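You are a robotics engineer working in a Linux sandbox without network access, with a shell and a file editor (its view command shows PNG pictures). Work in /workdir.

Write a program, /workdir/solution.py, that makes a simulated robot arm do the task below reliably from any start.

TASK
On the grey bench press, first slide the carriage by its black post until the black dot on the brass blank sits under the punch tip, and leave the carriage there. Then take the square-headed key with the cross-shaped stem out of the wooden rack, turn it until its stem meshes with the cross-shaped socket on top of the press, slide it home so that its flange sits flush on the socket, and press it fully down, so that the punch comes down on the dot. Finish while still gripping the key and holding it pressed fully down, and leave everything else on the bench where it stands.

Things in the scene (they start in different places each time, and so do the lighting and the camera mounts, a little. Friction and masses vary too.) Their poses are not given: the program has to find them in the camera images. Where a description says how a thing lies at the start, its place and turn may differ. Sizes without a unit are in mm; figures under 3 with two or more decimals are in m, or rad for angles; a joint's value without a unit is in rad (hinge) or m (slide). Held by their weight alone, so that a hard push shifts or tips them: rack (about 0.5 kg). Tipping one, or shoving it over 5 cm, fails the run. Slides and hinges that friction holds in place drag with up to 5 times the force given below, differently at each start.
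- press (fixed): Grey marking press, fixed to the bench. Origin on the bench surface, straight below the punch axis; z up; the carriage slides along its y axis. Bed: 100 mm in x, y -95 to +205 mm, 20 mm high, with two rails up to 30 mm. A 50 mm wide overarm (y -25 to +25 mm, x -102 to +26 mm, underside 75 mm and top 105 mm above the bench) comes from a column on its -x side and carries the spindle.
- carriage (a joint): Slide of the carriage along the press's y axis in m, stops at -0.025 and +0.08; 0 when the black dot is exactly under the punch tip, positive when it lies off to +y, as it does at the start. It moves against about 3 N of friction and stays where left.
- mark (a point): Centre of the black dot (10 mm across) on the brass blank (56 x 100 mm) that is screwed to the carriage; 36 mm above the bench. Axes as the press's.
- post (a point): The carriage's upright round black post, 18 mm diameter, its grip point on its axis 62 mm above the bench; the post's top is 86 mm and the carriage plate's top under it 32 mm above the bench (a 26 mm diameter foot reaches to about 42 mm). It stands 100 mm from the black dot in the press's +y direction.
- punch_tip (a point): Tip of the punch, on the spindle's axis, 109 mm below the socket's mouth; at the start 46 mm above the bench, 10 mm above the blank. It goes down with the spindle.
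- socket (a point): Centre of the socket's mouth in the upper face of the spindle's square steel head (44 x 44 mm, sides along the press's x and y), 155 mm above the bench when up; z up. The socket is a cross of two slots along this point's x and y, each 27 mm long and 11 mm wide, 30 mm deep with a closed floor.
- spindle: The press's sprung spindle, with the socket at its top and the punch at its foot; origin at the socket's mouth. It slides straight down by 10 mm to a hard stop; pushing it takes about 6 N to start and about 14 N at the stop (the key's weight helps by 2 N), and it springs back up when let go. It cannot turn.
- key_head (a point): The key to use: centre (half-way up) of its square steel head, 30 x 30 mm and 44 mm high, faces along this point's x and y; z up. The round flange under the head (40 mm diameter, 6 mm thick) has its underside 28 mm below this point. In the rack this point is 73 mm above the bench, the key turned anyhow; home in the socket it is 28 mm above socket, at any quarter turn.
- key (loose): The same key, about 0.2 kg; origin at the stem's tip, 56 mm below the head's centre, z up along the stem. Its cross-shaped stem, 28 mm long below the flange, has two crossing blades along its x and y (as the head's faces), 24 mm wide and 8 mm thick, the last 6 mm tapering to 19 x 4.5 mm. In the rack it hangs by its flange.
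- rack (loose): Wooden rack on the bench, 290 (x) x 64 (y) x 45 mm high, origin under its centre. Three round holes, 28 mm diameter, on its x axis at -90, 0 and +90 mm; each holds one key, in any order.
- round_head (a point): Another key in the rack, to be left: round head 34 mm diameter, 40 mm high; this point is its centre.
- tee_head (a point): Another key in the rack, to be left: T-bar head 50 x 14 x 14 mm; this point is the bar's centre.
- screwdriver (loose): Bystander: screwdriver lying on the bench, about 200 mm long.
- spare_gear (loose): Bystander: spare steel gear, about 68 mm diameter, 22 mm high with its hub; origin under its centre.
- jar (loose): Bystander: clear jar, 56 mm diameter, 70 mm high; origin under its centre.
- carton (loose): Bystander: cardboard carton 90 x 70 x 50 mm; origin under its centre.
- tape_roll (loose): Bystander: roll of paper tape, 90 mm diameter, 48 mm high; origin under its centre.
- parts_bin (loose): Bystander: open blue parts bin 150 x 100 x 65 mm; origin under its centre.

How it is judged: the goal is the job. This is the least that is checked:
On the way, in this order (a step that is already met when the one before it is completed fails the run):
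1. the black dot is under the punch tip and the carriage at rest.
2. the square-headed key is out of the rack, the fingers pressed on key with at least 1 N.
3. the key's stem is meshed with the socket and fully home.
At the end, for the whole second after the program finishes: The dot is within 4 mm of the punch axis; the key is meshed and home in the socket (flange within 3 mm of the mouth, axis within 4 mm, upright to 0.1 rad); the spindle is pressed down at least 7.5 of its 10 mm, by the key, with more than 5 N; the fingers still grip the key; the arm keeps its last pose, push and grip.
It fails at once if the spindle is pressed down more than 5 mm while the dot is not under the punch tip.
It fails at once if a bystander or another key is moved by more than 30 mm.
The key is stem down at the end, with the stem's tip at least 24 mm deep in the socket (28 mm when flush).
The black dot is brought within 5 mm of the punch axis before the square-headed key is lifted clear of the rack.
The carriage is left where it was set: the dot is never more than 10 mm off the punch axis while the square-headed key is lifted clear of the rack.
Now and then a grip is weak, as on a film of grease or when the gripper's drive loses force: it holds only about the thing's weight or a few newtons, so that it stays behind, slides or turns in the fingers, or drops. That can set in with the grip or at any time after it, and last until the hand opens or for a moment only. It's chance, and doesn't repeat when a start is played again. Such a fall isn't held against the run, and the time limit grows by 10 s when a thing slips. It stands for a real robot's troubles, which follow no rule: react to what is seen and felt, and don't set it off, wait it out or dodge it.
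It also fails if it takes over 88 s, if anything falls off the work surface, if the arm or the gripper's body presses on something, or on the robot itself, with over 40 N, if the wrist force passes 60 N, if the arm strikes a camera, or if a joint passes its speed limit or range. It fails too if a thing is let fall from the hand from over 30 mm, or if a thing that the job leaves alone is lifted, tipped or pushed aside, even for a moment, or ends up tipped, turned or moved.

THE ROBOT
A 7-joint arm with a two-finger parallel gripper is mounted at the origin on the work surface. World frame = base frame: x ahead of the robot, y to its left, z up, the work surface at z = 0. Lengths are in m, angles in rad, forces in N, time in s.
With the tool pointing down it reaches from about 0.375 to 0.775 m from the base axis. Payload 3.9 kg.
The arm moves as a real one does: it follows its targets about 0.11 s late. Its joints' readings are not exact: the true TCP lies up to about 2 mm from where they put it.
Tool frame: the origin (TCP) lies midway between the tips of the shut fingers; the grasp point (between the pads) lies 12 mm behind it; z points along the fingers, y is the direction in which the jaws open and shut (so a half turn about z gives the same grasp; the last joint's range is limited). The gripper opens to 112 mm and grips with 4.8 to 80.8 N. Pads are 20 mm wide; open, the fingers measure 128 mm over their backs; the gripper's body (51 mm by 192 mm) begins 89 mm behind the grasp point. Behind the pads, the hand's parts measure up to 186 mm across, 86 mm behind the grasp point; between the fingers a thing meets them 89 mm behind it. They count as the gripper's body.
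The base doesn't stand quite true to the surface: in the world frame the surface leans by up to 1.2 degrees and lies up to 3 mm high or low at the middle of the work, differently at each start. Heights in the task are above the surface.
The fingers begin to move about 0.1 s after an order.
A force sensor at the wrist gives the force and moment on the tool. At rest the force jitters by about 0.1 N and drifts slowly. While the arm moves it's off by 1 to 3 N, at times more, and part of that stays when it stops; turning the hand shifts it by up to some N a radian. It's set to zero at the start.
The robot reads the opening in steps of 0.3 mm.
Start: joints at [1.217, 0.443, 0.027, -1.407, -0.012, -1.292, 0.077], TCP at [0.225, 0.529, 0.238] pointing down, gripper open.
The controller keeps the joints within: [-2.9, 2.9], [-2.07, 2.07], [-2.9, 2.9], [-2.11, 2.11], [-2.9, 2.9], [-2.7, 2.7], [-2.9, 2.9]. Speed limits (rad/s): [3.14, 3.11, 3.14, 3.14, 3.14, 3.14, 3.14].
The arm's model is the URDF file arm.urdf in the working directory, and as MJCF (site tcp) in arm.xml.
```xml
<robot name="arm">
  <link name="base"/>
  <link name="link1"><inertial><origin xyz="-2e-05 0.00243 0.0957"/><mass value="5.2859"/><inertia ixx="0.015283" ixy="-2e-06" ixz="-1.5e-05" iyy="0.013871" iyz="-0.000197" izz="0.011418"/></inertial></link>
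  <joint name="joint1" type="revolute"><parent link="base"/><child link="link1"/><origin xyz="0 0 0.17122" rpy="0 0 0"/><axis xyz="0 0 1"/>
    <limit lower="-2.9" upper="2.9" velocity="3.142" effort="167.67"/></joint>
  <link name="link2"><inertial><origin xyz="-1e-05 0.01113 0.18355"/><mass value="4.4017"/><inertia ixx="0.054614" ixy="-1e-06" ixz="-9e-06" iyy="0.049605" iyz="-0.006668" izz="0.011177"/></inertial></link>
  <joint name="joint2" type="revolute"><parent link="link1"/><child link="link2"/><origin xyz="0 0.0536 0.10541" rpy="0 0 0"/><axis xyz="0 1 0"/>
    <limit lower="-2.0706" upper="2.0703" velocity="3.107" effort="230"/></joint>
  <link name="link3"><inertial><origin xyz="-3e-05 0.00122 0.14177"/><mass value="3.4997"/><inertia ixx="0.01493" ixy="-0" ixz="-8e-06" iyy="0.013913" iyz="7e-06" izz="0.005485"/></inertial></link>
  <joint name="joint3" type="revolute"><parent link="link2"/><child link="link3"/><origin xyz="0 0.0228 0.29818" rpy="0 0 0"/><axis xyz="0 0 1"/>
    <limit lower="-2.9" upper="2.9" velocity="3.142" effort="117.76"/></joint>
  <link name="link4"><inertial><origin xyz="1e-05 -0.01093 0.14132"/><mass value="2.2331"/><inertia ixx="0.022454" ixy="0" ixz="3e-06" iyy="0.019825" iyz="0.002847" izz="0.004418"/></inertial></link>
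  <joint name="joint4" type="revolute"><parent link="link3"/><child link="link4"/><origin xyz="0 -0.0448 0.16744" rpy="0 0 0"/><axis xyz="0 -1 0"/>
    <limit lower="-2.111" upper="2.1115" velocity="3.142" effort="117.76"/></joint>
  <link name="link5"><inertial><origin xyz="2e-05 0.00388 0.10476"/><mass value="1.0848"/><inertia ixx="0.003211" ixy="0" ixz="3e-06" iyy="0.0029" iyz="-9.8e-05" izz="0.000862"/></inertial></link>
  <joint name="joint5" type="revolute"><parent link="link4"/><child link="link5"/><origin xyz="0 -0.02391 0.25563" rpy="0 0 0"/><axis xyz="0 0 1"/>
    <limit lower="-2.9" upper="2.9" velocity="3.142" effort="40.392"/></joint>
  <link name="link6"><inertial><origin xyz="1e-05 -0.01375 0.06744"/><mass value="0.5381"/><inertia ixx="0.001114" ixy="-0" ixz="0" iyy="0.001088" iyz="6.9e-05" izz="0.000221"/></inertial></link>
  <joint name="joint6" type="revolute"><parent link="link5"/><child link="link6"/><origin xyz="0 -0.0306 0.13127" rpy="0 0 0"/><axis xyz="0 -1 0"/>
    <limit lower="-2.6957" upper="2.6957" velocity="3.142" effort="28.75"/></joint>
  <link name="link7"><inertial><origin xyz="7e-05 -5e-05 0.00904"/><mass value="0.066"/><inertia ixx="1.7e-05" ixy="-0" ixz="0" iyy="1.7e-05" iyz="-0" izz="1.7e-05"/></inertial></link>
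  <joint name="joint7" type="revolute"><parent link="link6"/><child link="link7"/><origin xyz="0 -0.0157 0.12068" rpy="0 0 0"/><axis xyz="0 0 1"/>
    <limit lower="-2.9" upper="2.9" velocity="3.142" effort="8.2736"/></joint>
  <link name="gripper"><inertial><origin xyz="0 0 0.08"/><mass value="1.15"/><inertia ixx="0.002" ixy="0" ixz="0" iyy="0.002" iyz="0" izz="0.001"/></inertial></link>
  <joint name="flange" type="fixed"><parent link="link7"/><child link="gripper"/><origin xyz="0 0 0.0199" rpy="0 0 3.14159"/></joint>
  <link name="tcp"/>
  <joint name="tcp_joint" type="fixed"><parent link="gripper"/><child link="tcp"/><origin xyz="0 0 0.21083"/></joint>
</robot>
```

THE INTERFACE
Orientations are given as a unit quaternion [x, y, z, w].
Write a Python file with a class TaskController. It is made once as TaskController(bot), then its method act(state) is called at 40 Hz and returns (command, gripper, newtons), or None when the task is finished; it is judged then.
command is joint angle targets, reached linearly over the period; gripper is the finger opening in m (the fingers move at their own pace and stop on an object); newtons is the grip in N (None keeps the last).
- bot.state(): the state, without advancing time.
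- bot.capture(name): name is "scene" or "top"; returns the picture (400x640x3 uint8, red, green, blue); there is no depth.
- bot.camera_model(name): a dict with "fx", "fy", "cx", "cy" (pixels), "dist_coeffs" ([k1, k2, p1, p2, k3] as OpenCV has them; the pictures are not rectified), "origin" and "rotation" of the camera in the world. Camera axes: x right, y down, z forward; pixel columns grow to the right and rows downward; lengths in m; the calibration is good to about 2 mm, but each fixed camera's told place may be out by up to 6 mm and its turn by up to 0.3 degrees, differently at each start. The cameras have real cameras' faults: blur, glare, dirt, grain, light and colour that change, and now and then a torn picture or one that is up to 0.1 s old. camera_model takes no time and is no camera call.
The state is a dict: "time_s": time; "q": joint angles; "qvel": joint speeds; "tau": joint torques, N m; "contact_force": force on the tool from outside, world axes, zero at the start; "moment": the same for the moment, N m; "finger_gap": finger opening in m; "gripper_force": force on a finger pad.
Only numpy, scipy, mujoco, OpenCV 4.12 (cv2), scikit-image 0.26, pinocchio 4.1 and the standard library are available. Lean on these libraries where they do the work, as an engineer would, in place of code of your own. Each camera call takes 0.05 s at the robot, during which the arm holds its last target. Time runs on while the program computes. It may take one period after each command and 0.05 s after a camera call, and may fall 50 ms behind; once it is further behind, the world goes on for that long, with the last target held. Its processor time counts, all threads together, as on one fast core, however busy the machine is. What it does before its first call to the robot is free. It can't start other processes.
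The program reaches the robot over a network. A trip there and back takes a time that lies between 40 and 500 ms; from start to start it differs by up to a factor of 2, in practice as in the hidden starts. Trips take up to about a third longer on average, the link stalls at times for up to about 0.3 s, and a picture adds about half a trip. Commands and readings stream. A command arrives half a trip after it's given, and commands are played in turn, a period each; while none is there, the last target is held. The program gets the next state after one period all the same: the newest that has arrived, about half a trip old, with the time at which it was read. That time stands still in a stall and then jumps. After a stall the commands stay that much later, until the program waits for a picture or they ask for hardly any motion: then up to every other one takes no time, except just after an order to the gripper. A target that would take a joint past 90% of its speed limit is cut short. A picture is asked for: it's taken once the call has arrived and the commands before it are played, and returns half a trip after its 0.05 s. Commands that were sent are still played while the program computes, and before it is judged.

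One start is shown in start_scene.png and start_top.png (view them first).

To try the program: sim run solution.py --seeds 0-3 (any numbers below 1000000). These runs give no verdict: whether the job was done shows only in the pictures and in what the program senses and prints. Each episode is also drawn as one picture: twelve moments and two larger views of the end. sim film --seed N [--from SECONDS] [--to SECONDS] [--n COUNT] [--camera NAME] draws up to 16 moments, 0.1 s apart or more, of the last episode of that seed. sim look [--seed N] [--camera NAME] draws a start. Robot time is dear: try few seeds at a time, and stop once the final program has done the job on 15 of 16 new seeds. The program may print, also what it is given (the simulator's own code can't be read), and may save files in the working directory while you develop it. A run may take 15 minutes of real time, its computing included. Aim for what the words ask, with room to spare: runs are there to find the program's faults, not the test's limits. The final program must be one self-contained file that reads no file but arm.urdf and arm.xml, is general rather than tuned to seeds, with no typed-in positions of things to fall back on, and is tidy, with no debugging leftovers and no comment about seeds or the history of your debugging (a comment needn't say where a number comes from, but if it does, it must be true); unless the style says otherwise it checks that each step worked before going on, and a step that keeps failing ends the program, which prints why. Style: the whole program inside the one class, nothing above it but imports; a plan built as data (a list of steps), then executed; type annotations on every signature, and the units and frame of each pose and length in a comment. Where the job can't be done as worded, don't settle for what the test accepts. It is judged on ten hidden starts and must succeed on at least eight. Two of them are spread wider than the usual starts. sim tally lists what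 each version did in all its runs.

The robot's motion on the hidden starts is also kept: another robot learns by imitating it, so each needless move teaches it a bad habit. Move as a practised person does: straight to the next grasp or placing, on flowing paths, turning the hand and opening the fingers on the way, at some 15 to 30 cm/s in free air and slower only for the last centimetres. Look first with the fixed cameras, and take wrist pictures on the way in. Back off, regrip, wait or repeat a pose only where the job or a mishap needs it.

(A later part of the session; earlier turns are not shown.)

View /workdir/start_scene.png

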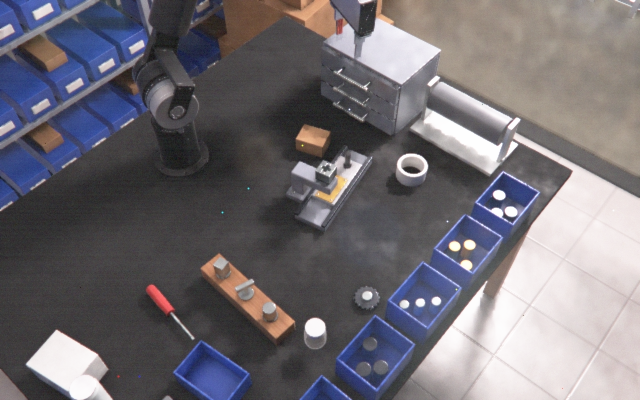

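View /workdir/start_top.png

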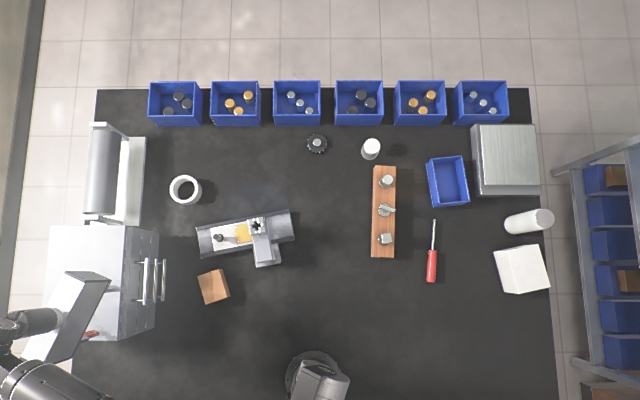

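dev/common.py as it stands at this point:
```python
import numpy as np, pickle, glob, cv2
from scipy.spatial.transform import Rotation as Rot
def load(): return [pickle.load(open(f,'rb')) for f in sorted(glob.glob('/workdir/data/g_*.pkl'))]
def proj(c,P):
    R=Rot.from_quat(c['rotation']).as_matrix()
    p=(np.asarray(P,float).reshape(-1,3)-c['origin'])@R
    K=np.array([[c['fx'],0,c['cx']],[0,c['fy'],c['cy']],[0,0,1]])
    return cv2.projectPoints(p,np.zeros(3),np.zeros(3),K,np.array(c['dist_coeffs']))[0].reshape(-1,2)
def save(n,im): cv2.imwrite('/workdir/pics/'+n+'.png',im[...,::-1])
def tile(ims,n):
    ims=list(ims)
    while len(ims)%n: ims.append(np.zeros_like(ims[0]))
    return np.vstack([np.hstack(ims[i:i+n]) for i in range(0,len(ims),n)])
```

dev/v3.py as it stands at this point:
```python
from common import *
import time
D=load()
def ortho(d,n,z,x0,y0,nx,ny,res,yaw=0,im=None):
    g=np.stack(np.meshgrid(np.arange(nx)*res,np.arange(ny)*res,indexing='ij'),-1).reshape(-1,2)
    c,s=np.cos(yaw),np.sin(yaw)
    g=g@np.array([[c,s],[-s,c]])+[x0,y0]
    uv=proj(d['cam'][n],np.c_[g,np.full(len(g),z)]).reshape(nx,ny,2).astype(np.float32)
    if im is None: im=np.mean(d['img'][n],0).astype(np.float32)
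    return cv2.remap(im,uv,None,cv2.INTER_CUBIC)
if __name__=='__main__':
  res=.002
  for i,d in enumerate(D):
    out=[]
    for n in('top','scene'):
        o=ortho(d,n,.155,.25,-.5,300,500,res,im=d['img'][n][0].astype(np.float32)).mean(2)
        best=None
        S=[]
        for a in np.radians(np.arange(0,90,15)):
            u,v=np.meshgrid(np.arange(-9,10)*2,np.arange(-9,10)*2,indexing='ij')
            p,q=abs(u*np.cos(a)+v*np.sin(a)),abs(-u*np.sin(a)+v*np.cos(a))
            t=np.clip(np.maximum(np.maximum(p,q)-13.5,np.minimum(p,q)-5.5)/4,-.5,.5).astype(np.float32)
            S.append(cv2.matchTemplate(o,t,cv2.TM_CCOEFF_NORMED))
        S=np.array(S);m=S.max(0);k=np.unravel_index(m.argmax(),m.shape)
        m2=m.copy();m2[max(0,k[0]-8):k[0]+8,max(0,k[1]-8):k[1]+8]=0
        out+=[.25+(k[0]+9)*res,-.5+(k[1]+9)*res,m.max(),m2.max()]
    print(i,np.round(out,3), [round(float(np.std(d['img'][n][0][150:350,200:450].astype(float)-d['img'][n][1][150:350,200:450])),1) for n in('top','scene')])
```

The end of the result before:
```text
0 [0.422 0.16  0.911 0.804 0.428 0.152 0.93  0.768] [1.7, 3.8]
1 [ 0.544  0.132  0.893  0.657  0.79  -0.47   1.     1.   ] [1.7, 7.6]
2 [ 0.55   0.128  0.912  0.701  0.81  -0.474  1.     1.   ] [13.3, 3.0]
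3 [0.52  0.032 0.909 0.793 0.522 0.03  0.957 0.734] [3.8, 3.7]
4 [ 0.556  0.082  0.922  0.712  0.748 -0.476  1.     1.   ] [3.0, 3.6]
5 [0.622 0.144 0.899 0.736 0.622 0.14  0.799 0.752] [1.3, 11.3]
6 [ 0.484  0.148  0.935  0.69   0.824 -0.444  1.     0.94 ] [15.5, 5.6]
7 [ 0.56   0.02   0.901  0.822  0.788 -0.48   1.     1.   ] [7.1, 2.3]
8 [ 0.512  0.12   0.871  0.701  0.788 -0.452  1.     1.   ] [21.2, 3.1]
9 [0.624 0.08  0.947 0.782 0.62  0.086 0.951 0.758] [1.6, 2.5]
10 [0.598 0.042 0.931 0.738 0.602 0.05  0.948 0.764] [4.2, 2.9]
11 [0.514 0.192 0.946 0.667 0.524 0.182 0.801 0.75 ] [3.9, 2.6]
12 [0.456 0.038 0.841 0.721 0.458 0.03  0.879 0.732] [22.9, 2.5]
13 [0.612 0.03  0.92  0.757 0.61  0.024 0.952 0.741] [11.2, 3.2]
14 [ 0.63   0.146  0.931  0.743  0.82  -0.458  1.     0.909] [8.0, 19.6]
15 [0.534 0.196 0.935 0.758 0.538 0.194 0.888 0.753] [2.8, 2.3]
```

```bash
cd /workdir/dev; cat > v4.py <<'E'
from common import *
from v3 import ortho
import matplotlib
E
python -c "import matplotlib" ; cat > v4.py <<'E'
from common import *
from v3 import ortho
D=load()
d=D[3]; o=[]
for z in(.02,.032):
    im=ortho(d,'top',z,.52-.13,.032-.11,440,680,.0005,0.0)
    im=np.clip(im,0,255).astype(np.uint8)
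    im=cv2.resize(im,None,fx=2,fy=2,interpolation=cv2.INTER_CUBIC)
    for k in range(-100,230,20): cv2.line(im,((k+110)*4,0),((k+110)*4,15),(255,0,0),1); cv2.putText(im,str(k),((k+110)*4-10,28),0,.4,(255,255,0))
    for k in range(-120,90,20): cv2.line(im,(0,(k+130)*4),(15,(k+130)*4),(255,0,0),1); cv2.putText(im,str(k),(18,(k+130)*4+4),0,.4,(255,255,0))
    o.append(im)
save('z',np.vstack(o))
E
python v4.py
```

View /workdir/pics/z.png

```text
Traceback (most recent call last):
  File "<string>", line 1, in <module>
    import matplotlib
ModuleNotFoundError: No module named 'matplotlib'
```

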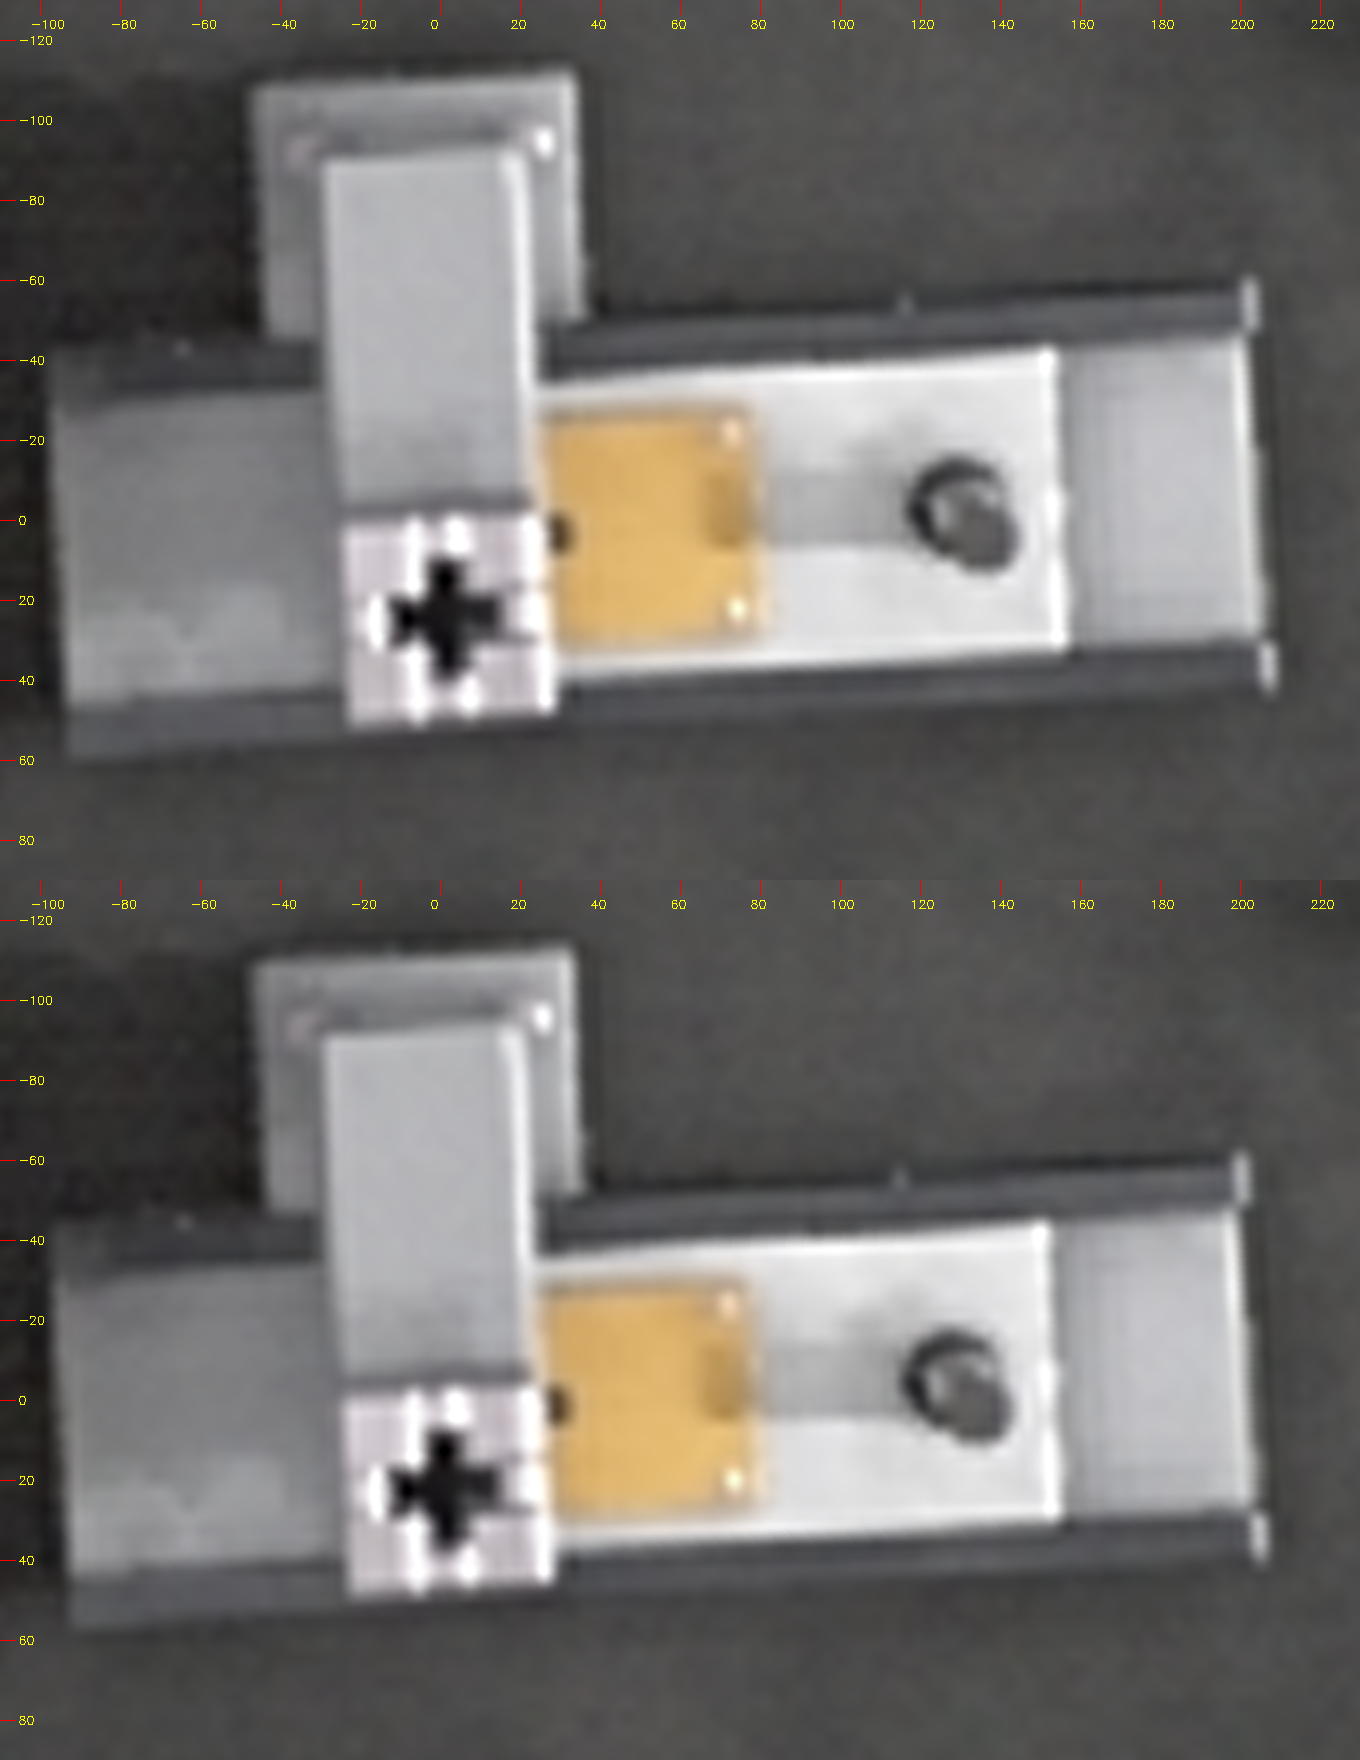

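```bash
cd /workdir/dev; cat > per.py <<'E'
import itertools
from typing import Any

import cv2
import numpy as np
from scipy.optimize import least_squares
from scipy.spatial.transform import Rotation


class Per:
    CAMERAS = ("top", "scene")
    CAMERA_ERROR = {"top": slice(0, 6), "scene": slice(6, 12)}
    BENCH = slice(12, 15)
    PRESS = [15, 16, 17]
    SLIDE = 18
    RACK = [19, 20, 21]
    KEY = [22, 23, 24]
    SPREAD = np.array(([0.003] * 3 + [0.002] * 3) * 2 + [0.0017, 0.009, 0.009] + [1.0] * 10)
    MID_REACH = np.array([0.575, 0.0])
    HOLES = (-0.09, 0.0, 0.09)
    BOXES = {
        "press": [(-38, 38, -95, 205, 0, 20), (-50, -38, -95, 205, 0, 30), (38, 50, -95, 205, 0, 30),
                  (-112, -50, -40, 40, 0, 20), (-102, 26, -25, 25, 75, 105), (-22, 22, -22, 22, 125, 155)],
        "carriage": [(-36, 36, -55, 125, 20, 32), (-28, 28, -50, 50, 32, 36)],
        "rack": [(-145, 145, -32, 32, 0, 45)],
    }

    def __init__(self):
        self.outlines = self.build_outlines()

    @staticmethod
    def outline(corners, z):
        """Closed polygon (mm) at height z (mm) cut into short segments: (n, 2 ends, 3) in m."""
        corners = np.asarray(corners, float)
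        segments = []
        for a, b in zip(corners, np.roll(corners, -1, axis=0)):
            cuts = np.linspace(a, b, max(1, round(np.linalg.norm(b - a) / 13)) + 1)
            segments += [[[*p, z], [*q, z]] for p, q in zip(cuts, cuts[1:])]
        return np.array(segments) / 1000

    def build_outlines(self):
        def box(x0, x1, y0, y1, _z0, z1):
            return self.outline([(x0, y0), (x1, y0), (x1, y1), (x0, y1)], z1)

        def disc(y, radius, z, n=8):
            turn = np.arange(n) * 2 * np.pi / n
            return self.outline(np.c_[np.cos(turn), np.sin(turn)] * radius / np.cos(np.pi / n) ** 0.67 + [0, y], z)

        parts = {body: [box(*b) for b in boxes] for body, boxes in self.BOXES.items()}
        parts["press"][0] = parts["press"][0][np.ptp(parts["press"][0][:, :, 0], axis=1) > 0]
        arm = np.array([(5.5, -5.5), (13.5, -5.5), (13.5, 5.5)])
        parts["press"].append(self.outline(np.vstack([arm @ self.turn(k * np.pi / 2)[:2, :2].T for k in range(4)]), 155))
        parts["carriage"] += [disc(0, 5, 36, 4), disc(100, 9, 86)]
        parts["square"] = [box(-15, 15, -15, 15, 51, 95)]
        parts["round"] = [disc(0, 17, 91)]
        parts["tee"] = [box(-25, 25, -7, 7, 0, self.TEE)]
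        return {body: np.vstack(p) for body, p in parts.items()}
    TEE = 95

    @staticmethod
    def turn(yaw):
        return Rotation.from_rotvec(np.multiply.outer(yaw, [0.0, 0.0, 1.0])).as_matrix()

    def frame(self, x, body):
        """Rotation (..., 3, 3) and origin (..., 3) in the world of a body, for scene vectors x (..., n)."""
        px, py, yaw = np.moveaxis(x[..., self.PRESS if body in ("press", "carriage") else self.RACK], -1, 0)
        height, sx, sy = np.moveaxis(x[..., self.BENCH], -1, 0)
        zero = np.zeros_like(px)
        rot = Rotation.from_rotvec(np.stack([sy, -sx, zero], -1)).as_matrix() @ self.turn(yaw)
        origin = np.stack([px, py, height + sx * (px - self.MID_REACH[0]) + sy * (py - self.MID_REACH[1])], -1)
        if body == "carriage":
            origin = origin + rot[..., 1] * x[..., [self.SLIDE]]
        elif body not in ("press", "rack"):
            origin = origin + rot[..., 0] * x[..., self.KEY[:1]] + rot[..., 1] * x[..., self.KEY[1:2]]
            rot = rot @ self.turn(x[..., self.KEY[2]])
        return rot, origin

    def place(self, x, body, points):
        rot, origin = self.frame(x, body)
        return points @ np.swapaxes(rot, -1, -2) + origin[..., None, :]

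    def project(self, name, x, points):
        cam, error = self.cameras[name], x[self.CAMERA_ERROR[name]]
        rot = (Rotation.from_quat(cam["rotation"]) * Rotation.from_rotvec(error[3:])).as_matrix()
        local = (points - cam["origin"] - error[:3]) @ rot
        u, v = local[..., 0] / local[..., 2], local[..., 1] / local[..., 2]
        k1, k2, p1, p2, k3 = cam["dist_coeffs"]
        r2 = u * u + v * v
        radial = 1 + r2 * (k1 + r2 * (k2 + r2 * k3))
        return np.stack([cam["fx"] * (u * radial + 2 * p1 * u * v + p2 * (r2 + 2 * u * u)) + cam["cx"],
                         cam["fy"] * (v * radial + 2 * p2 * u * v + p1 * (r2 + 2 * v * v)) + cam["cy"]], -1)

    @staticmethod
    def sample(picture, pixels):
        grid = pixels.reshape(len(pixels), -1, 2).astype(np.float32)
        values = cv2.remap(picture, grid, None, cv2.INTER_LINEAR)
        return values.reshape(pixels.shape[:-1] + picture.shape[2:])

    def visible(self, name, x, body):
        segments = self.outlines[body]
        if body not in ("press", "carriage"):
            return segments
        points = self.place(x, body, segments.mean(1)) + [0, 0, 0.0005]
        hidden = np.zeros(len(points), bool)
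        boxes = [(b, box) for b in ("press", "carriage") for box in self.BOXES[b]]
        boxes += [("press", (-102, -58, -25, 25, 20, 75)), ("press", (-12, 12, -12, 12, 46, 125)), ("carriage", (-9, 9, 91, 109, 32, 85))]
        for owner, box in boxes:
            rot, origin = self.frame(x, owner)
            start = (points - origin) @ rot
            ray = (self.cameras[name]["origin"] - points) @ rot
            limits = np.reshape(box, (3, 2)) / 1000 + np.array([[-1, 1], [-1, 1], [0, 0]]) * 0.002
            cuts = (limits - start[..., None]) / ray[..., None]
            hidden |= np.maximum(cuts.min(2).max(1), 0) < cuts.max(2).min(1)
        return segments[~hidden]

    def set_pictures(self, name, pictures):
        mean = np.mean(pictures, axis=0, dtype=np.float32)
        smooth = cv2.GaussianBlur(mean, (0, 0), 0.6)
        slopes = [cv2.Sobel(smooth, cv2.CV_32F, *d, scale=1 / 8) for d in ((1, 0), (0, 1))]
        noise = float(np.median(np.linalg.norm(slopes[1][::4, ::4], axis=-1)))
        self.views[name] = {"picture": smooth, "slopes": slopes, "noise": noise}

    def match(self, name, trials, body, segments):
        ends = self.project(name, trials[0], self.place(trials, body, segments.reshape(-1, 3)))
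        a, b = ends[:, 0::2], ends[:, 1::2]
        along = ((b - a) / np.linalg.norm(b - a, axis=-1, keepdims=True)).astype(np.float32)
        view = self.views[name]
        gx, gy = (self.sample(s, 0.7 * a + 0.3 * b) + self.sample(s, 0.3 * a + 0.7 * b) for s in view["slopes"])
        across = np.linalg.norm(gx * along[..., 1:] - gy * along[..., :1], axis=-1)
        lengthwise = np.linalg.norm(gx * along[..., :1] + gy * along[..., 1:], axis=-1)
        return ((across - lengthwise) / (across + lengthwise + 40 + 4 * view["noise"])).mean(1)

    def search(self, starts, body, grid, cull=True):
        steps = np.array(list(itertools.product(*grid.values())))
        offsets = np.zeros((len(steps), len(self.SPREAD)))
        offsets[:, list(grid)] = steps
        score = np.mean([self.match(name, x + offsets, body, self.visible(name, x, body) if cull else self.outlines[body])
                         for name, x in starts.items()], axis=0)
        return float(score.max()), offsets[score.argmax()]

    def plan_view(self, name, z, cell):
        xs, ys = np.arange(0.1, 0.95, cell), np.arange(-0.7, 0.7, cell)
        grid = np.stack(np.meshgrid(xs, ys, [z], indexing="ij"), -1)[:, :, 0]
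        return grid[..., :2], self.sample(self.views[name]["picture"], self.project(name, np.zeros(12), grid))

    def correlate(self, image, shape, half, cell, yaws):
        side = np.arange(-half, half + 1) * cell
        spots = np.stack(np.meshgrid(side, side, indexing="ij"), -1)
        padded = np.pad(image, half, mode="edge")
        return np.array([cv2.matchTemplate(padded, shape(np.abs(spots @ self.turn(yaw)[:2, :2])).astype(np.float32),
                                           cv2.TM_CCOEFF_NORMED) for yaw in yaws])

    def find_press(self, starts):
        def cross(p):
            return np.clip(np.maximum(p.max(-1) - 0.0135, p.min(-1) - 0.0055) / 0.004, -0.5, 0.5)

        cell, slack, maps = 0.0028, 6, {}
        for name in self.CAMERAS:
            grid, view = self.plan_view(name, 0.155, cell)
            grey = view.mean(-1)
            contrast = np.sqrt(np.maximum(cv2.blur(grey * grey, (13, 13)) - cv2.blur(grey, (13, 13)) ** 2, 0))
            maps[name] = self.correlate(grey, cross, 6, cell, np.radians(np.arange(0, 90, 15))).max(0) * contrast / (contrast + 4)
        both = sum(cv2.dilate(m, np.ones((slack + 1, slack + 1))) for m in maps.values())
        both[np.abs(np.linalg.norm(grid, axis=-1) - self.MID_REACH[0]) > 0.27] = 0
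        found = []
        for _ in range(4):
            i, j = np.unravel_index(both.argmax(), both.shape)
            both[max(0, i - 12):i + 13, max(0, j - 12):j + 13] = 0
            window = np.s_[max(0, i - slack):i + slack + 1, max(0, j - slack):j + slack + 1]
            guess = {name: x.copy() for name, x in starts.items()}
            for name, x in guess.items():
                x[self.PRESS[:2]] = grid[window].reshape(-1, 2)[maps[name][window].argmax()]
            score, offset = self.search(guess, "press", {self.PRESS[2]: np.radians(np.arange(-180, 180, 2))}, cull=False)
            found.append((score, {name: x + offset for name, x in guess.items()}))
        self.dbg['press'] = [round(f[0], 2) for f in found]
        starts = max(found, key=lambda f: f[0])[1]
        near = np.arange(-2, 3)
        for name, x in starts.items():
            x += self.search({name: x}, "press", dict(zip(self.PRESS, (near * 0.0015, near * 0.0015, near * 0.012))))[1]
        starts = {name: x + 0.04 * (np.arange(len(x)) == self.SLIDE) for name, x in starts.items()}
        score, offset = self.search(starts, "carriage", {self.SLIDE: np.arange(-0.065, 0.042, 0.001)})
        self.dbg['carr'] = round(score, 2)
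        return {name: x + offset for name, x in starts.items()}

    def find_rack(self, starts):
        def bar(p):
            return (p[..., 0] < 0.145) & (p[..., 1] < 0.032)

        cell, yaws, wood = 0.007, np.radians(np.arange(-90, 90, 5)), 0
        for name in self.CAMERAS:
            grid, view = self.plan_view(name, 0.045, cell)
            wood = wood + np.clip((view[..., 0] - view[..., 2]) / (view.sum(-1) + 100), 0, 0.15)
        fit = self.correlate(wood + 0.002 * (np.indices(wood.shape).sum(0) % 2).astype(np.float32), bar, 24, cell, yaws)
        fit[:, np.abs(np.linalg.norm(grid, axis=-1) - self.MID_REACH[0]) > 0.27] = 0
        k, i, j = np.unravel_index(fit.argmax(), fit.shape)
        self.dbg['rack'] = [round(float(fit.max()), 2)]
        for name, x in starts.items():
            x[self.RACK] = *grid[i, j], yaws[k]
            for steps in ((0.003, 0.003, 0.02), (0.0007, 0.0007, 0.004)):
                score, o = self.search({name: x}, "rack", {n: np.arange(-w, w + 1) * s for n, s, w in zip(self.RACK, steps, (6, 6, 3) if steps[0]>.001 else (2,2,2))})
                x += o
            self.dbg['rack'].append(round(score, 2))
        return starts

    def find_key(self, x):
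        play = np.arange(-2, 3) * 0.001
        turns = {"square": np.arange(-45, 45, 5), "round": np.arange(0, 45, 15), "tee": np.arange(0, 180, 6)}
        fits = {}
        for hole, head in itertools.product(self.HOLES, turns):
            grid = dict(zip(self.KEY, (hole - x[self.KEY[0]] + play, play - x[self.KEY[1]], np.radians(turns[head]))))
            fits[hole, head] = self.search({name: x for name in self.CAMERAS}, head, grid)
        total = {hole: 0.0 for hole in self.HOLES}
        for order in itertools.permutations(self.HOLES):
            total[order[0]] = max(total[order[0]], sum(fits[pair][0] for pair in zip(order, turns)))
        best, second = sorted(self.HOLES, key=total.get, reverse=True)[:2]
        self.dbg['keys'] = np.round([[fits[h, k][0] for k in turns] for h in self.HOLES], 2).tolist()
        return x + fits[best, "square"][1], total[best] - total[second]

    def measure(self, name, x, body):
        segments = self.visible(name, x, body)
        ends = self.project(name, x, self.place(x, body, segments.reshape(-1, 3))).reshape(-1, 2, 2)
        along = ends[:, 1] - ends[:, 0]
        normal = along[:, ::-1] * [1, -1] / np.linalg.norm(along, axis=1, keepdims=True)
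        shifts = np.linspace(-2, 2, 17)
        spots = (ends[:, None, None, 0] + along[:, None, None] * np.linspace(0.15, 0.85, 4)[:, None]
                 + normal[:, None, None] * shifts[:, None, None])
        view = self.views[name]
        gx, gy = (self.sample(s, spots).mean(2) for s in view["slopes"])
        strength = np.linalg.norm(gx * normal[:, None, :1] + gy * normal[:, None, 1:], axis=-1)
        peak = (strength * np.exp(-(shifts / 2.5) ** 2)).argmax(1)
        around = np.abs(shifts - shifts[peak][:, None]) < 1.1
        top = (strength * around).max(1)
        mass = np.maximum(strength - 0.7 * top[:, None], 0) * around + 1e-9
        shift = mass @ shifts / mass.sum(1)
        sharp = (np.abs(shift) < 1.5) & (top > 2 * view["noise"])
        sigma = 0.4 + (3 + view["noise"]) / (top + 1e-6)
        return {"name": name, "body": body, "points": segments.mean(1)[sharp], "normal": normal[sharp], "sigma": sigma[sharp],
                "pixels": (ends.mean(1) + normal * shift[:, None])[sharp], 'seg':segments[sharp]}

    def misfit(self, x, e):
        pixels = self.project(e["name"], x, self.place(x, e["body"], e["points"]))
        return ((pixels - e["pixels"]) * e["normal"]).sum(1) / e["sigma"]

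    def adjust(self, x, edges):
        def residuals(trial):
            r = np.concatenate([self.misfit(trial, e) for e in edges])
            return np.concatenate([np.sign(r) * np.sqrt(2 * np.log1p(r * r / 2)), trial / self.SPREAD])

        fit = least_squares(residuals, x, x_scale="jac", method="lm", ftol=1e-3, xtol=1e-5)
        return fit.x, np.linalg.inv(fit.jac.T @ fit.jac)

    def survey(self):
        self.dbg = {}
        starts = self.find_rack(self.find_press({name: np.zeros(len(self.SPREAD)) for name in self.CAMERAS}))
        bodies = ["press", "carriage", "rack"]
        x, _ = self.adjust(starts["top"], [self.measure(n, starts[n], b) for n in self.CAMERAS for b in bodies])
        x, margin = self.find_key(x)
        self.dbg['margin'] = round(margin, 2)
        for _ in range(2):
            self.edges = [self.measure(n, x, b) for n in self.CAMERAS for b in bodies + ["square"]]
            x, cov = self.adjust(x, self.edges)
        self.starts=starts
        return x, cov
E
cat > t1.py <<'E'
from common import *
from per import Per
import time,sys
cv2.setNumThreads(1)
np.set_printoptions(precision=1,suppress=True,linewidth=200)
D=load(); P=Per(); ims=[]; R=[]
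def draw(P,x,n,body,c,w=120,h=110,s=4):
    u=P.project(n,x,P.place(x,body,np.array([c])))[0].astype(int)-[w//2,h//2]
    pic=np.pad(P.views[n]['picture'],((100,100),(100,100),(0,0)))
    im=cv2.resize(pic[u[1]+100:u[1]+h+100,u[0]+100:u[0]+w+100].astype(np.uint8),None,fx=s,fy=s,interpolation=cv2.INTER_CUBIC)
    for b in('press','carriage','rack','square'):
        for p in P.project(n,x,P.place(x,b,P.visible(n,x,b).mean(1))):
            cv2.circle(im,tuple(((p-u+.5)*s).astype(int).tolist()),1,(255,0,0) if b!='carriage' else (0,200,0),-1)
    return im
if __name__=='__main__':
  for i,d in enumerate(D):
    P.cameras=d['cam'];P.views={}
    X=[]
    for k in(0,1):
        t=time.process_time()
        for n in P.CAMERAS:P.set_pictures(n,[d['img'][n][k]])
        x,cov=P.survey(); X.append(x); R.append((d['cam'],x,P.edges))
        if k==0: print(i,round(time.process_time()-t,2),P.dbg)
    print('   cam',x[:12]*1e3,'bench',x[12:15]*1e3,'pose',x[15:]*1e3,'\n   diff',(X[0]-X[1])[12:]*1e3)
    ims+=[draw(P,x,n,b,c) for b,c in(('press',[0,.05,.06]),('rack',[0,0,.05])) for n in P.CAMERAS]
  print(np.sqrt(np.diag(cov))*1e3)
  pickle.dump(R,open('/workdir/data/fits.pk','wb'))
  for k in range(0,len(ims),16): save('f%d'%(k//16),tile(ims[k:k+16],4))
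E
OMP_NUM_THREADS=1 OPENBLAS_NUM_THREADS=1 python t1.py
```

```text
0 1.2 {'press': [0.39, 0.07, 0.07, 0.07], 'carr': 0.41, 'rack': [0.77, 0.65, 0.6], 'keys': [[0.55, 0.44, 0.07], [0.18, 0.05, 0.46], [0.27, 0.48, 0.02]], 'margin': 0.32}
   cam [ 3.1 -3.6 -2.1  1.3  0.9  0.1 -3.1  3.6 -0.9  1.1 -0.1  0.2] bench [  1.  -13.6   4.4] pose [ 423.7  154.9  317.3   37.9  611.3 -190.4   14.3  -89.3    0.6  502.7] 
   diff [ 0.   0.2 -0.   0.   0.   0.2  0.   0.  -0.  -0.1  0.   0.   2.5]
1 1.09 {'press': [0.28, 0.06, 0.03, 0.06], 'carr': 0.39, 'rack': [0.74, 0.47, 0.51], 'keys': [[0.14, 0.05, 0.42], [0.53, 0.48, 0.04], [0.32, 0.56, -0.0]], 'margin': 0.29}
   cam [-1.9  0.2 -1.  -1.2  0.1 -0.3  1.8 -0.1 -4.7 -3.1  1.   0.2] bench [ 1.8 -3.9 11.5] pose [ 540.2  134.1 -343.5   61.7  440.  -247.    10.4    0.1    0.8  676.1] 
   diff [ 0.1 -0.5 -0.1  0.1 -0.1 -0.   0.   0.1 -0.1 -0.   0.  -0.  -1.5]
2 1.22 {'press': [0.37, 0.04, 0.09, 0.03], 'carr': 0.44, 'rack': [0.8, 0.46, 0.56], 'keys': [[0.3, 0.52, 0.02], [0.52, 0.44, 0.06], [0.1, 0.0, 0.39]], 'margin': 0.3}
   cam [-1.2  0.8 -4.5 -0.8 -1.2 -1.   1.2 -0.8 -0.5 -1.6  0.1  1.5] bench [ 1.6  0.1 12.3] pose [ 546.2  130.7 -287.6   52.   620.2 -268.1  -66.9    0.4    0.7 -417.9] 
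   diff [ 0.   0.8  0.1  0.1 -0.1 -0.2 -0.   0.  -0.  -0.4  0.1 -0.  -0.5]
3 1.02 {'press': [0.35, 0.08, 0.04, 0.04], 'carr': 0.44, 'rack': [0.77, 0.6, 0.55], 'keys': [[0.27, 0.52, 0.04], [0.1, 0.03, 0.56], [0.58, 0.51, 0.07]], 'margin': 0.33}
   cam [-0.  -0.2 -2.1 -0.2 -1.7 -1.7  0.   0.2  2.9  0.5  0.   2.4] bench [-0.3 12.6 -1.1] pose [ 521.2   33.6   57.6   28.7  472.2 -131.9   75.3   89.6    0.6 -409.7] 
   diff [-0.  -0.2  0.2 -0.   0.  -0.2  0.  -0.   0.  -0.  -0.   0.  -0.6]
4 1.01 {'press': [0.4, 0.08, 0.04, 0.09], 'carr': 0.49, 'rack': [0.79, 0.58, 0.58], 'keys': [[0.2, 0.1, 0.44], [0.58, 0.5, 0.07], [0.34, 0.55, 0.02]], 'margin': 0.28}
   cam [ 0.4 -0.7 -0.   1.  -1.2 -2.4 -0.4  0.7 -4.3 -1.9  1.2  2.5] bench [  1.4 -17.5  -4.8] pose [ 555.2   81.2 -297.4   52.1  524.6 -114.7  112.9    0.2    1.3 -438. ] 
   diff [-0.  -0.1 -0.3  0.   0.1  0.   0.  -0.   0.   0.1  0.  -0.1  1. ]
5 1.18 {'press': [0.29, 0.09, 0.06, 0.04], 'carr': 0.28, 'rack': [0.75, 0.68, 0.53], 'keys': [[0.2, 0.11, 0.43], [0.3, 0.47, 0.04], [0.47, 0.36, 0.07]], 'margin': 0.28}
   cam [ 0.7 -2.3 -0.2  0.8  0.6 -1.8 -0.7  2.3 -1.8  0.   1.1  2. ] bench [ 0.6 -3.8 12.6] pose [ 622.6  143.2 -157.5   28.8  487.5 -118.9 -134.6   89.4    0.5 -355.8] 
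   diff [ -0.1  -0.2   0.    0.    0.1   0.3   0.1  -0.    0.1   0.2   0.1   0.  -11.1]
6 1.46 {'press': [0.37, 0.05, 0.09, 0.06], 'carr': 0.48, 'rack': [0.79, 0.6, 0.48], 'keys': [[0.52, 0.49, 0.07], [0.29, 0.6, 0.02], [0.15, 0.04, 0.49]], 'margin': 0.35}
   cam [ 2.2 -1.4 -4.8  0.8 -0.8 -0.  -2.3  1.4 -2.6 -1.  -0.9  0.6] bench [  2.4 -13.3   1.9] pose [483.6 146.2 -85.3  69.4 603.9 -90.8  58.6 -88.9   0.3  72.4] 
   diff [-0.2  0.  -0.3 -0.   0.1  0.2  0.1  0.   0.1  0.2 -0.   0.  -8.2]
7 1.49 {'press': [0.4, 0.04, 0.04, 0.06], 'carr': 0.5, 'rack': [0.78, 0.55, 0.63], 'keys': [[0.32, 0.62, -0.01], [0.56, 0.52, 0.07], [0.09, 0.02, 0.31]], 'margin': 0.34}
   cam [ 2.7 -0.8 -4.5  1.  -0.9 -1.4 -2.7  0.8  3.6  2.1 -0.3  1.3] bench [ 0.3 -7.8 -7. ] pose [ 561.1   18.5  196.4   63.2  538.4 -175.8 -117.8    0.6    0.8 -390.2] 
   diff [ 0.   0.1  0.1  0.1 -0.  -0.1 -0.  -0.  -0.  -0.   0.1  0.   0.7]
8 1.19 {'press': [0.3, 0.09, 0.07, 0.04], 'carr': 0.33, 'rack': [0.75, 0.6, 0.59], 'keys': [[0.44, 0.36, 0.05], [0.25, 0.47, 0.0], [0.13, 0.0, 0.43]], 'margin': 0.31}
   cam [-1.2 -1.1 -2.7 -0.2 -0.4  1.5  1.1  1.  -3.2 -1.7 -0.3 -0.7] bench [ 1.9 -9.  -6.9] pose [ 507.4  117.8  188.    57.2  613.1 -142.7 -142.8  -88.9    0.3   32.3] 
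   diff [ -0.2  -0.1  -0.1  -0.1   0.3   0.1  -0.2   0.    0.1   0.1  -0.1  -0.1 -10.3]
9 1.28 {'press': [0.34, 0.07, 0.11, 0.07], 'carr': 0.46, 'rack': [0.75, 0.43, 0.55], 'keys': [[0.56, 0.47, 0.06], [0.13, 0.02, 0.44], [0.32, 0.54, -0.01]], 'margin': 0.3}
   cam [-0.1  0.2 -1.4 -0.3 -0.1  1.   0.2 -0.2 -2.6 -1.6 -1.1 -0.4] bench [ 1.3  4.4 11.5] pose [ 623.    81.6 -192.2   38.5  514.7 -303.    88.5  -89.6    0.3   34.2] 
   diff [ 0.   0.1 -0.1  0.  -0.   0.1  0.   0.   0.  -0.1 -0.  -0.  -1.8]
10 1.35 {'press': [0.37, 0.05, 0.04, 0.06], 'carr': 0.47, 'rack': [0.78, 0.59, 0.61], 'keys': [[0.14, 0.08, 0.42], [0.3, 0.5, 0.01], [0.51, 0.5, 0.05]], 'margin': 0.21}
   cam [ 2.   1.4 -1.4  1.8 -0.5 -1.3 -2.  -1.4 -2.2 -0.6 -1.1  1.1] bench [  1.1 -14.5   7.6] pose [ 598.8   46.2 -248.7   48.   580.7 -210.2  -22.3   89.5    0.7  482.9] 
   diff [  0.    0.1  -0.    0.   -0.    0.1  -0.   -0.   -0.   -0.1  -0.1   0.2 -20.9]
11 1.32 {'press': [0.36, 0.07, 0.05, 0.07], 'carr': 0.42, 'rack': [0.79, 0.6, 0.43], 'keys': [[0.32, 0.55, 0.05], [0.57, 0.44, 0.09], [0.14, 0.08, 0.51]], 'margin': 0.36}
   cam [ 2.7 -2.2 -3.9  0.9  1.3  0.2 -2.7  2.2 -1.1  2.5 -0.3 -0.2] bench [  1.6   9.  -11.9] pose [ 518.7  186.4 -230.3   40.9  448.9  -94.9  119.    -0.5    0.1  679.1] 
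   diff [-0.1 -0.9  0.7 -0.1  0.2  1.2 -0.1  0.1  0.2 -0.  -0.1  0.1 -0.3]
12 1.3 {'press': [0.32, 0.04, 0.02, 0.06], 'carr': 0.29, 'rack': [0.74, 0.47, 0.55], 'keys': [[0.12, 0.09, 0.44], [0.53, 0.43, 0.06], [0.23, 0.44, 0.02]], 'margin': 0.31}
   cam [-0.3 -1.3 -0.5  0.5 -0.2 -0.8  0.3  1.3  1.9  1.3  0.9  1.1] bench [-0.4 -4.  -8.1] pose [ 457.3   35.  -326.4   31.4  428.6 -172.2  139.9   -0.2    0.4 -537.4] 
   diff [ 0.   0.7  0.4 -0.2  0.3 -0.5 -0.2 -0.1  0.3 -0.2  0.   0.1 -4.2]
13 1.2 {'press': [0.37, 0.04, 0.03, 0.03], 'carr': 0.37, 'rack': [0.75, 0.41, 0.55], 'keys': [[0.58, 0.5, 0.05], [0.31, 0.58, 0.01], [0.15, 0.07, 0.49]], 'margin': 0.35}
   cam [-0.8 -0.9 -3.3 -0.6  0.  -0.2  0.8  0.9  2.1  0.3  1.   0.2] bench [  0.4 -10.9   1. ] pose [ 608.9   28.9 -169.8   28.8  519.4 -261.5  121.2  -89.3   -0.1  519.7] 
   diff [-0.  -0.3  0.4  0.1  0.1 -0.3 -0.1  0.   0.1 -0.4 -0.  -0.1  2.4]
14 1.01 {'press': [0.34, 0.06, 0.03, 0.07], 'carr': 0.36, 'rack': [0.65, 0.45, 0.5], 'keys': [[0.1, 0.03, 0.44], [0.26, 0.54, 0.01], [0.48, 0.43, 0.06]], 'margin': 0.32}
   cam [ 0.5 -1.3 -1.4  0.3 -0.9  0.9 -0.5  1.2 -2.2 -0.7 -1.1  0.2] bench [ 1.2  7.1 -7.4] pose [ 632.5  144.8  254.4   53.4  417.8 -255.7   -7.1   90.1    0.9 -628.4] 
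   diff [ 0.1  0.5 -0.1  0.  -0.1 -0.1 -0.   0.1 -0.  -0.2 -0.1  0.  -8.3]
15 1.56 {'press': [0.37, 0.09, 0.14, 0.06], 'carr': 0.35, 'rack': [0.76, 0.49, 0.51], 'keys': [[0.59, 0.55, 0.08], [0.3, 0.61, -0.01], [0.16, 0.03, 0.5]], 'margin': 0.35}
   cam [ 0.7 -0.4  0.   0.7  0.6  1.1 -0.7  0.4  0.8  0.5 -1.3 -0.6] bench [-0.3 -2.6 14.6] pose [ 535.   195.8 -320.5   50.4  523.4 -235.3  -13.9  -89.1    0.4  341.3] 
   diff [-0.  -0.  -0.1  0.   0.1  0.1  0.1  0.   0.  -0.   0.   0.   0.4]
[ 2.5  2.5  1.7  1.7  1.7  1.6  2.5  2.5  2.1  1.5  1.5  1.6  1.5  2.8  2.2  2.9  2.9  2.3  0.6  2.9  2.8  2.7  0.6  0.6 46.5]
```

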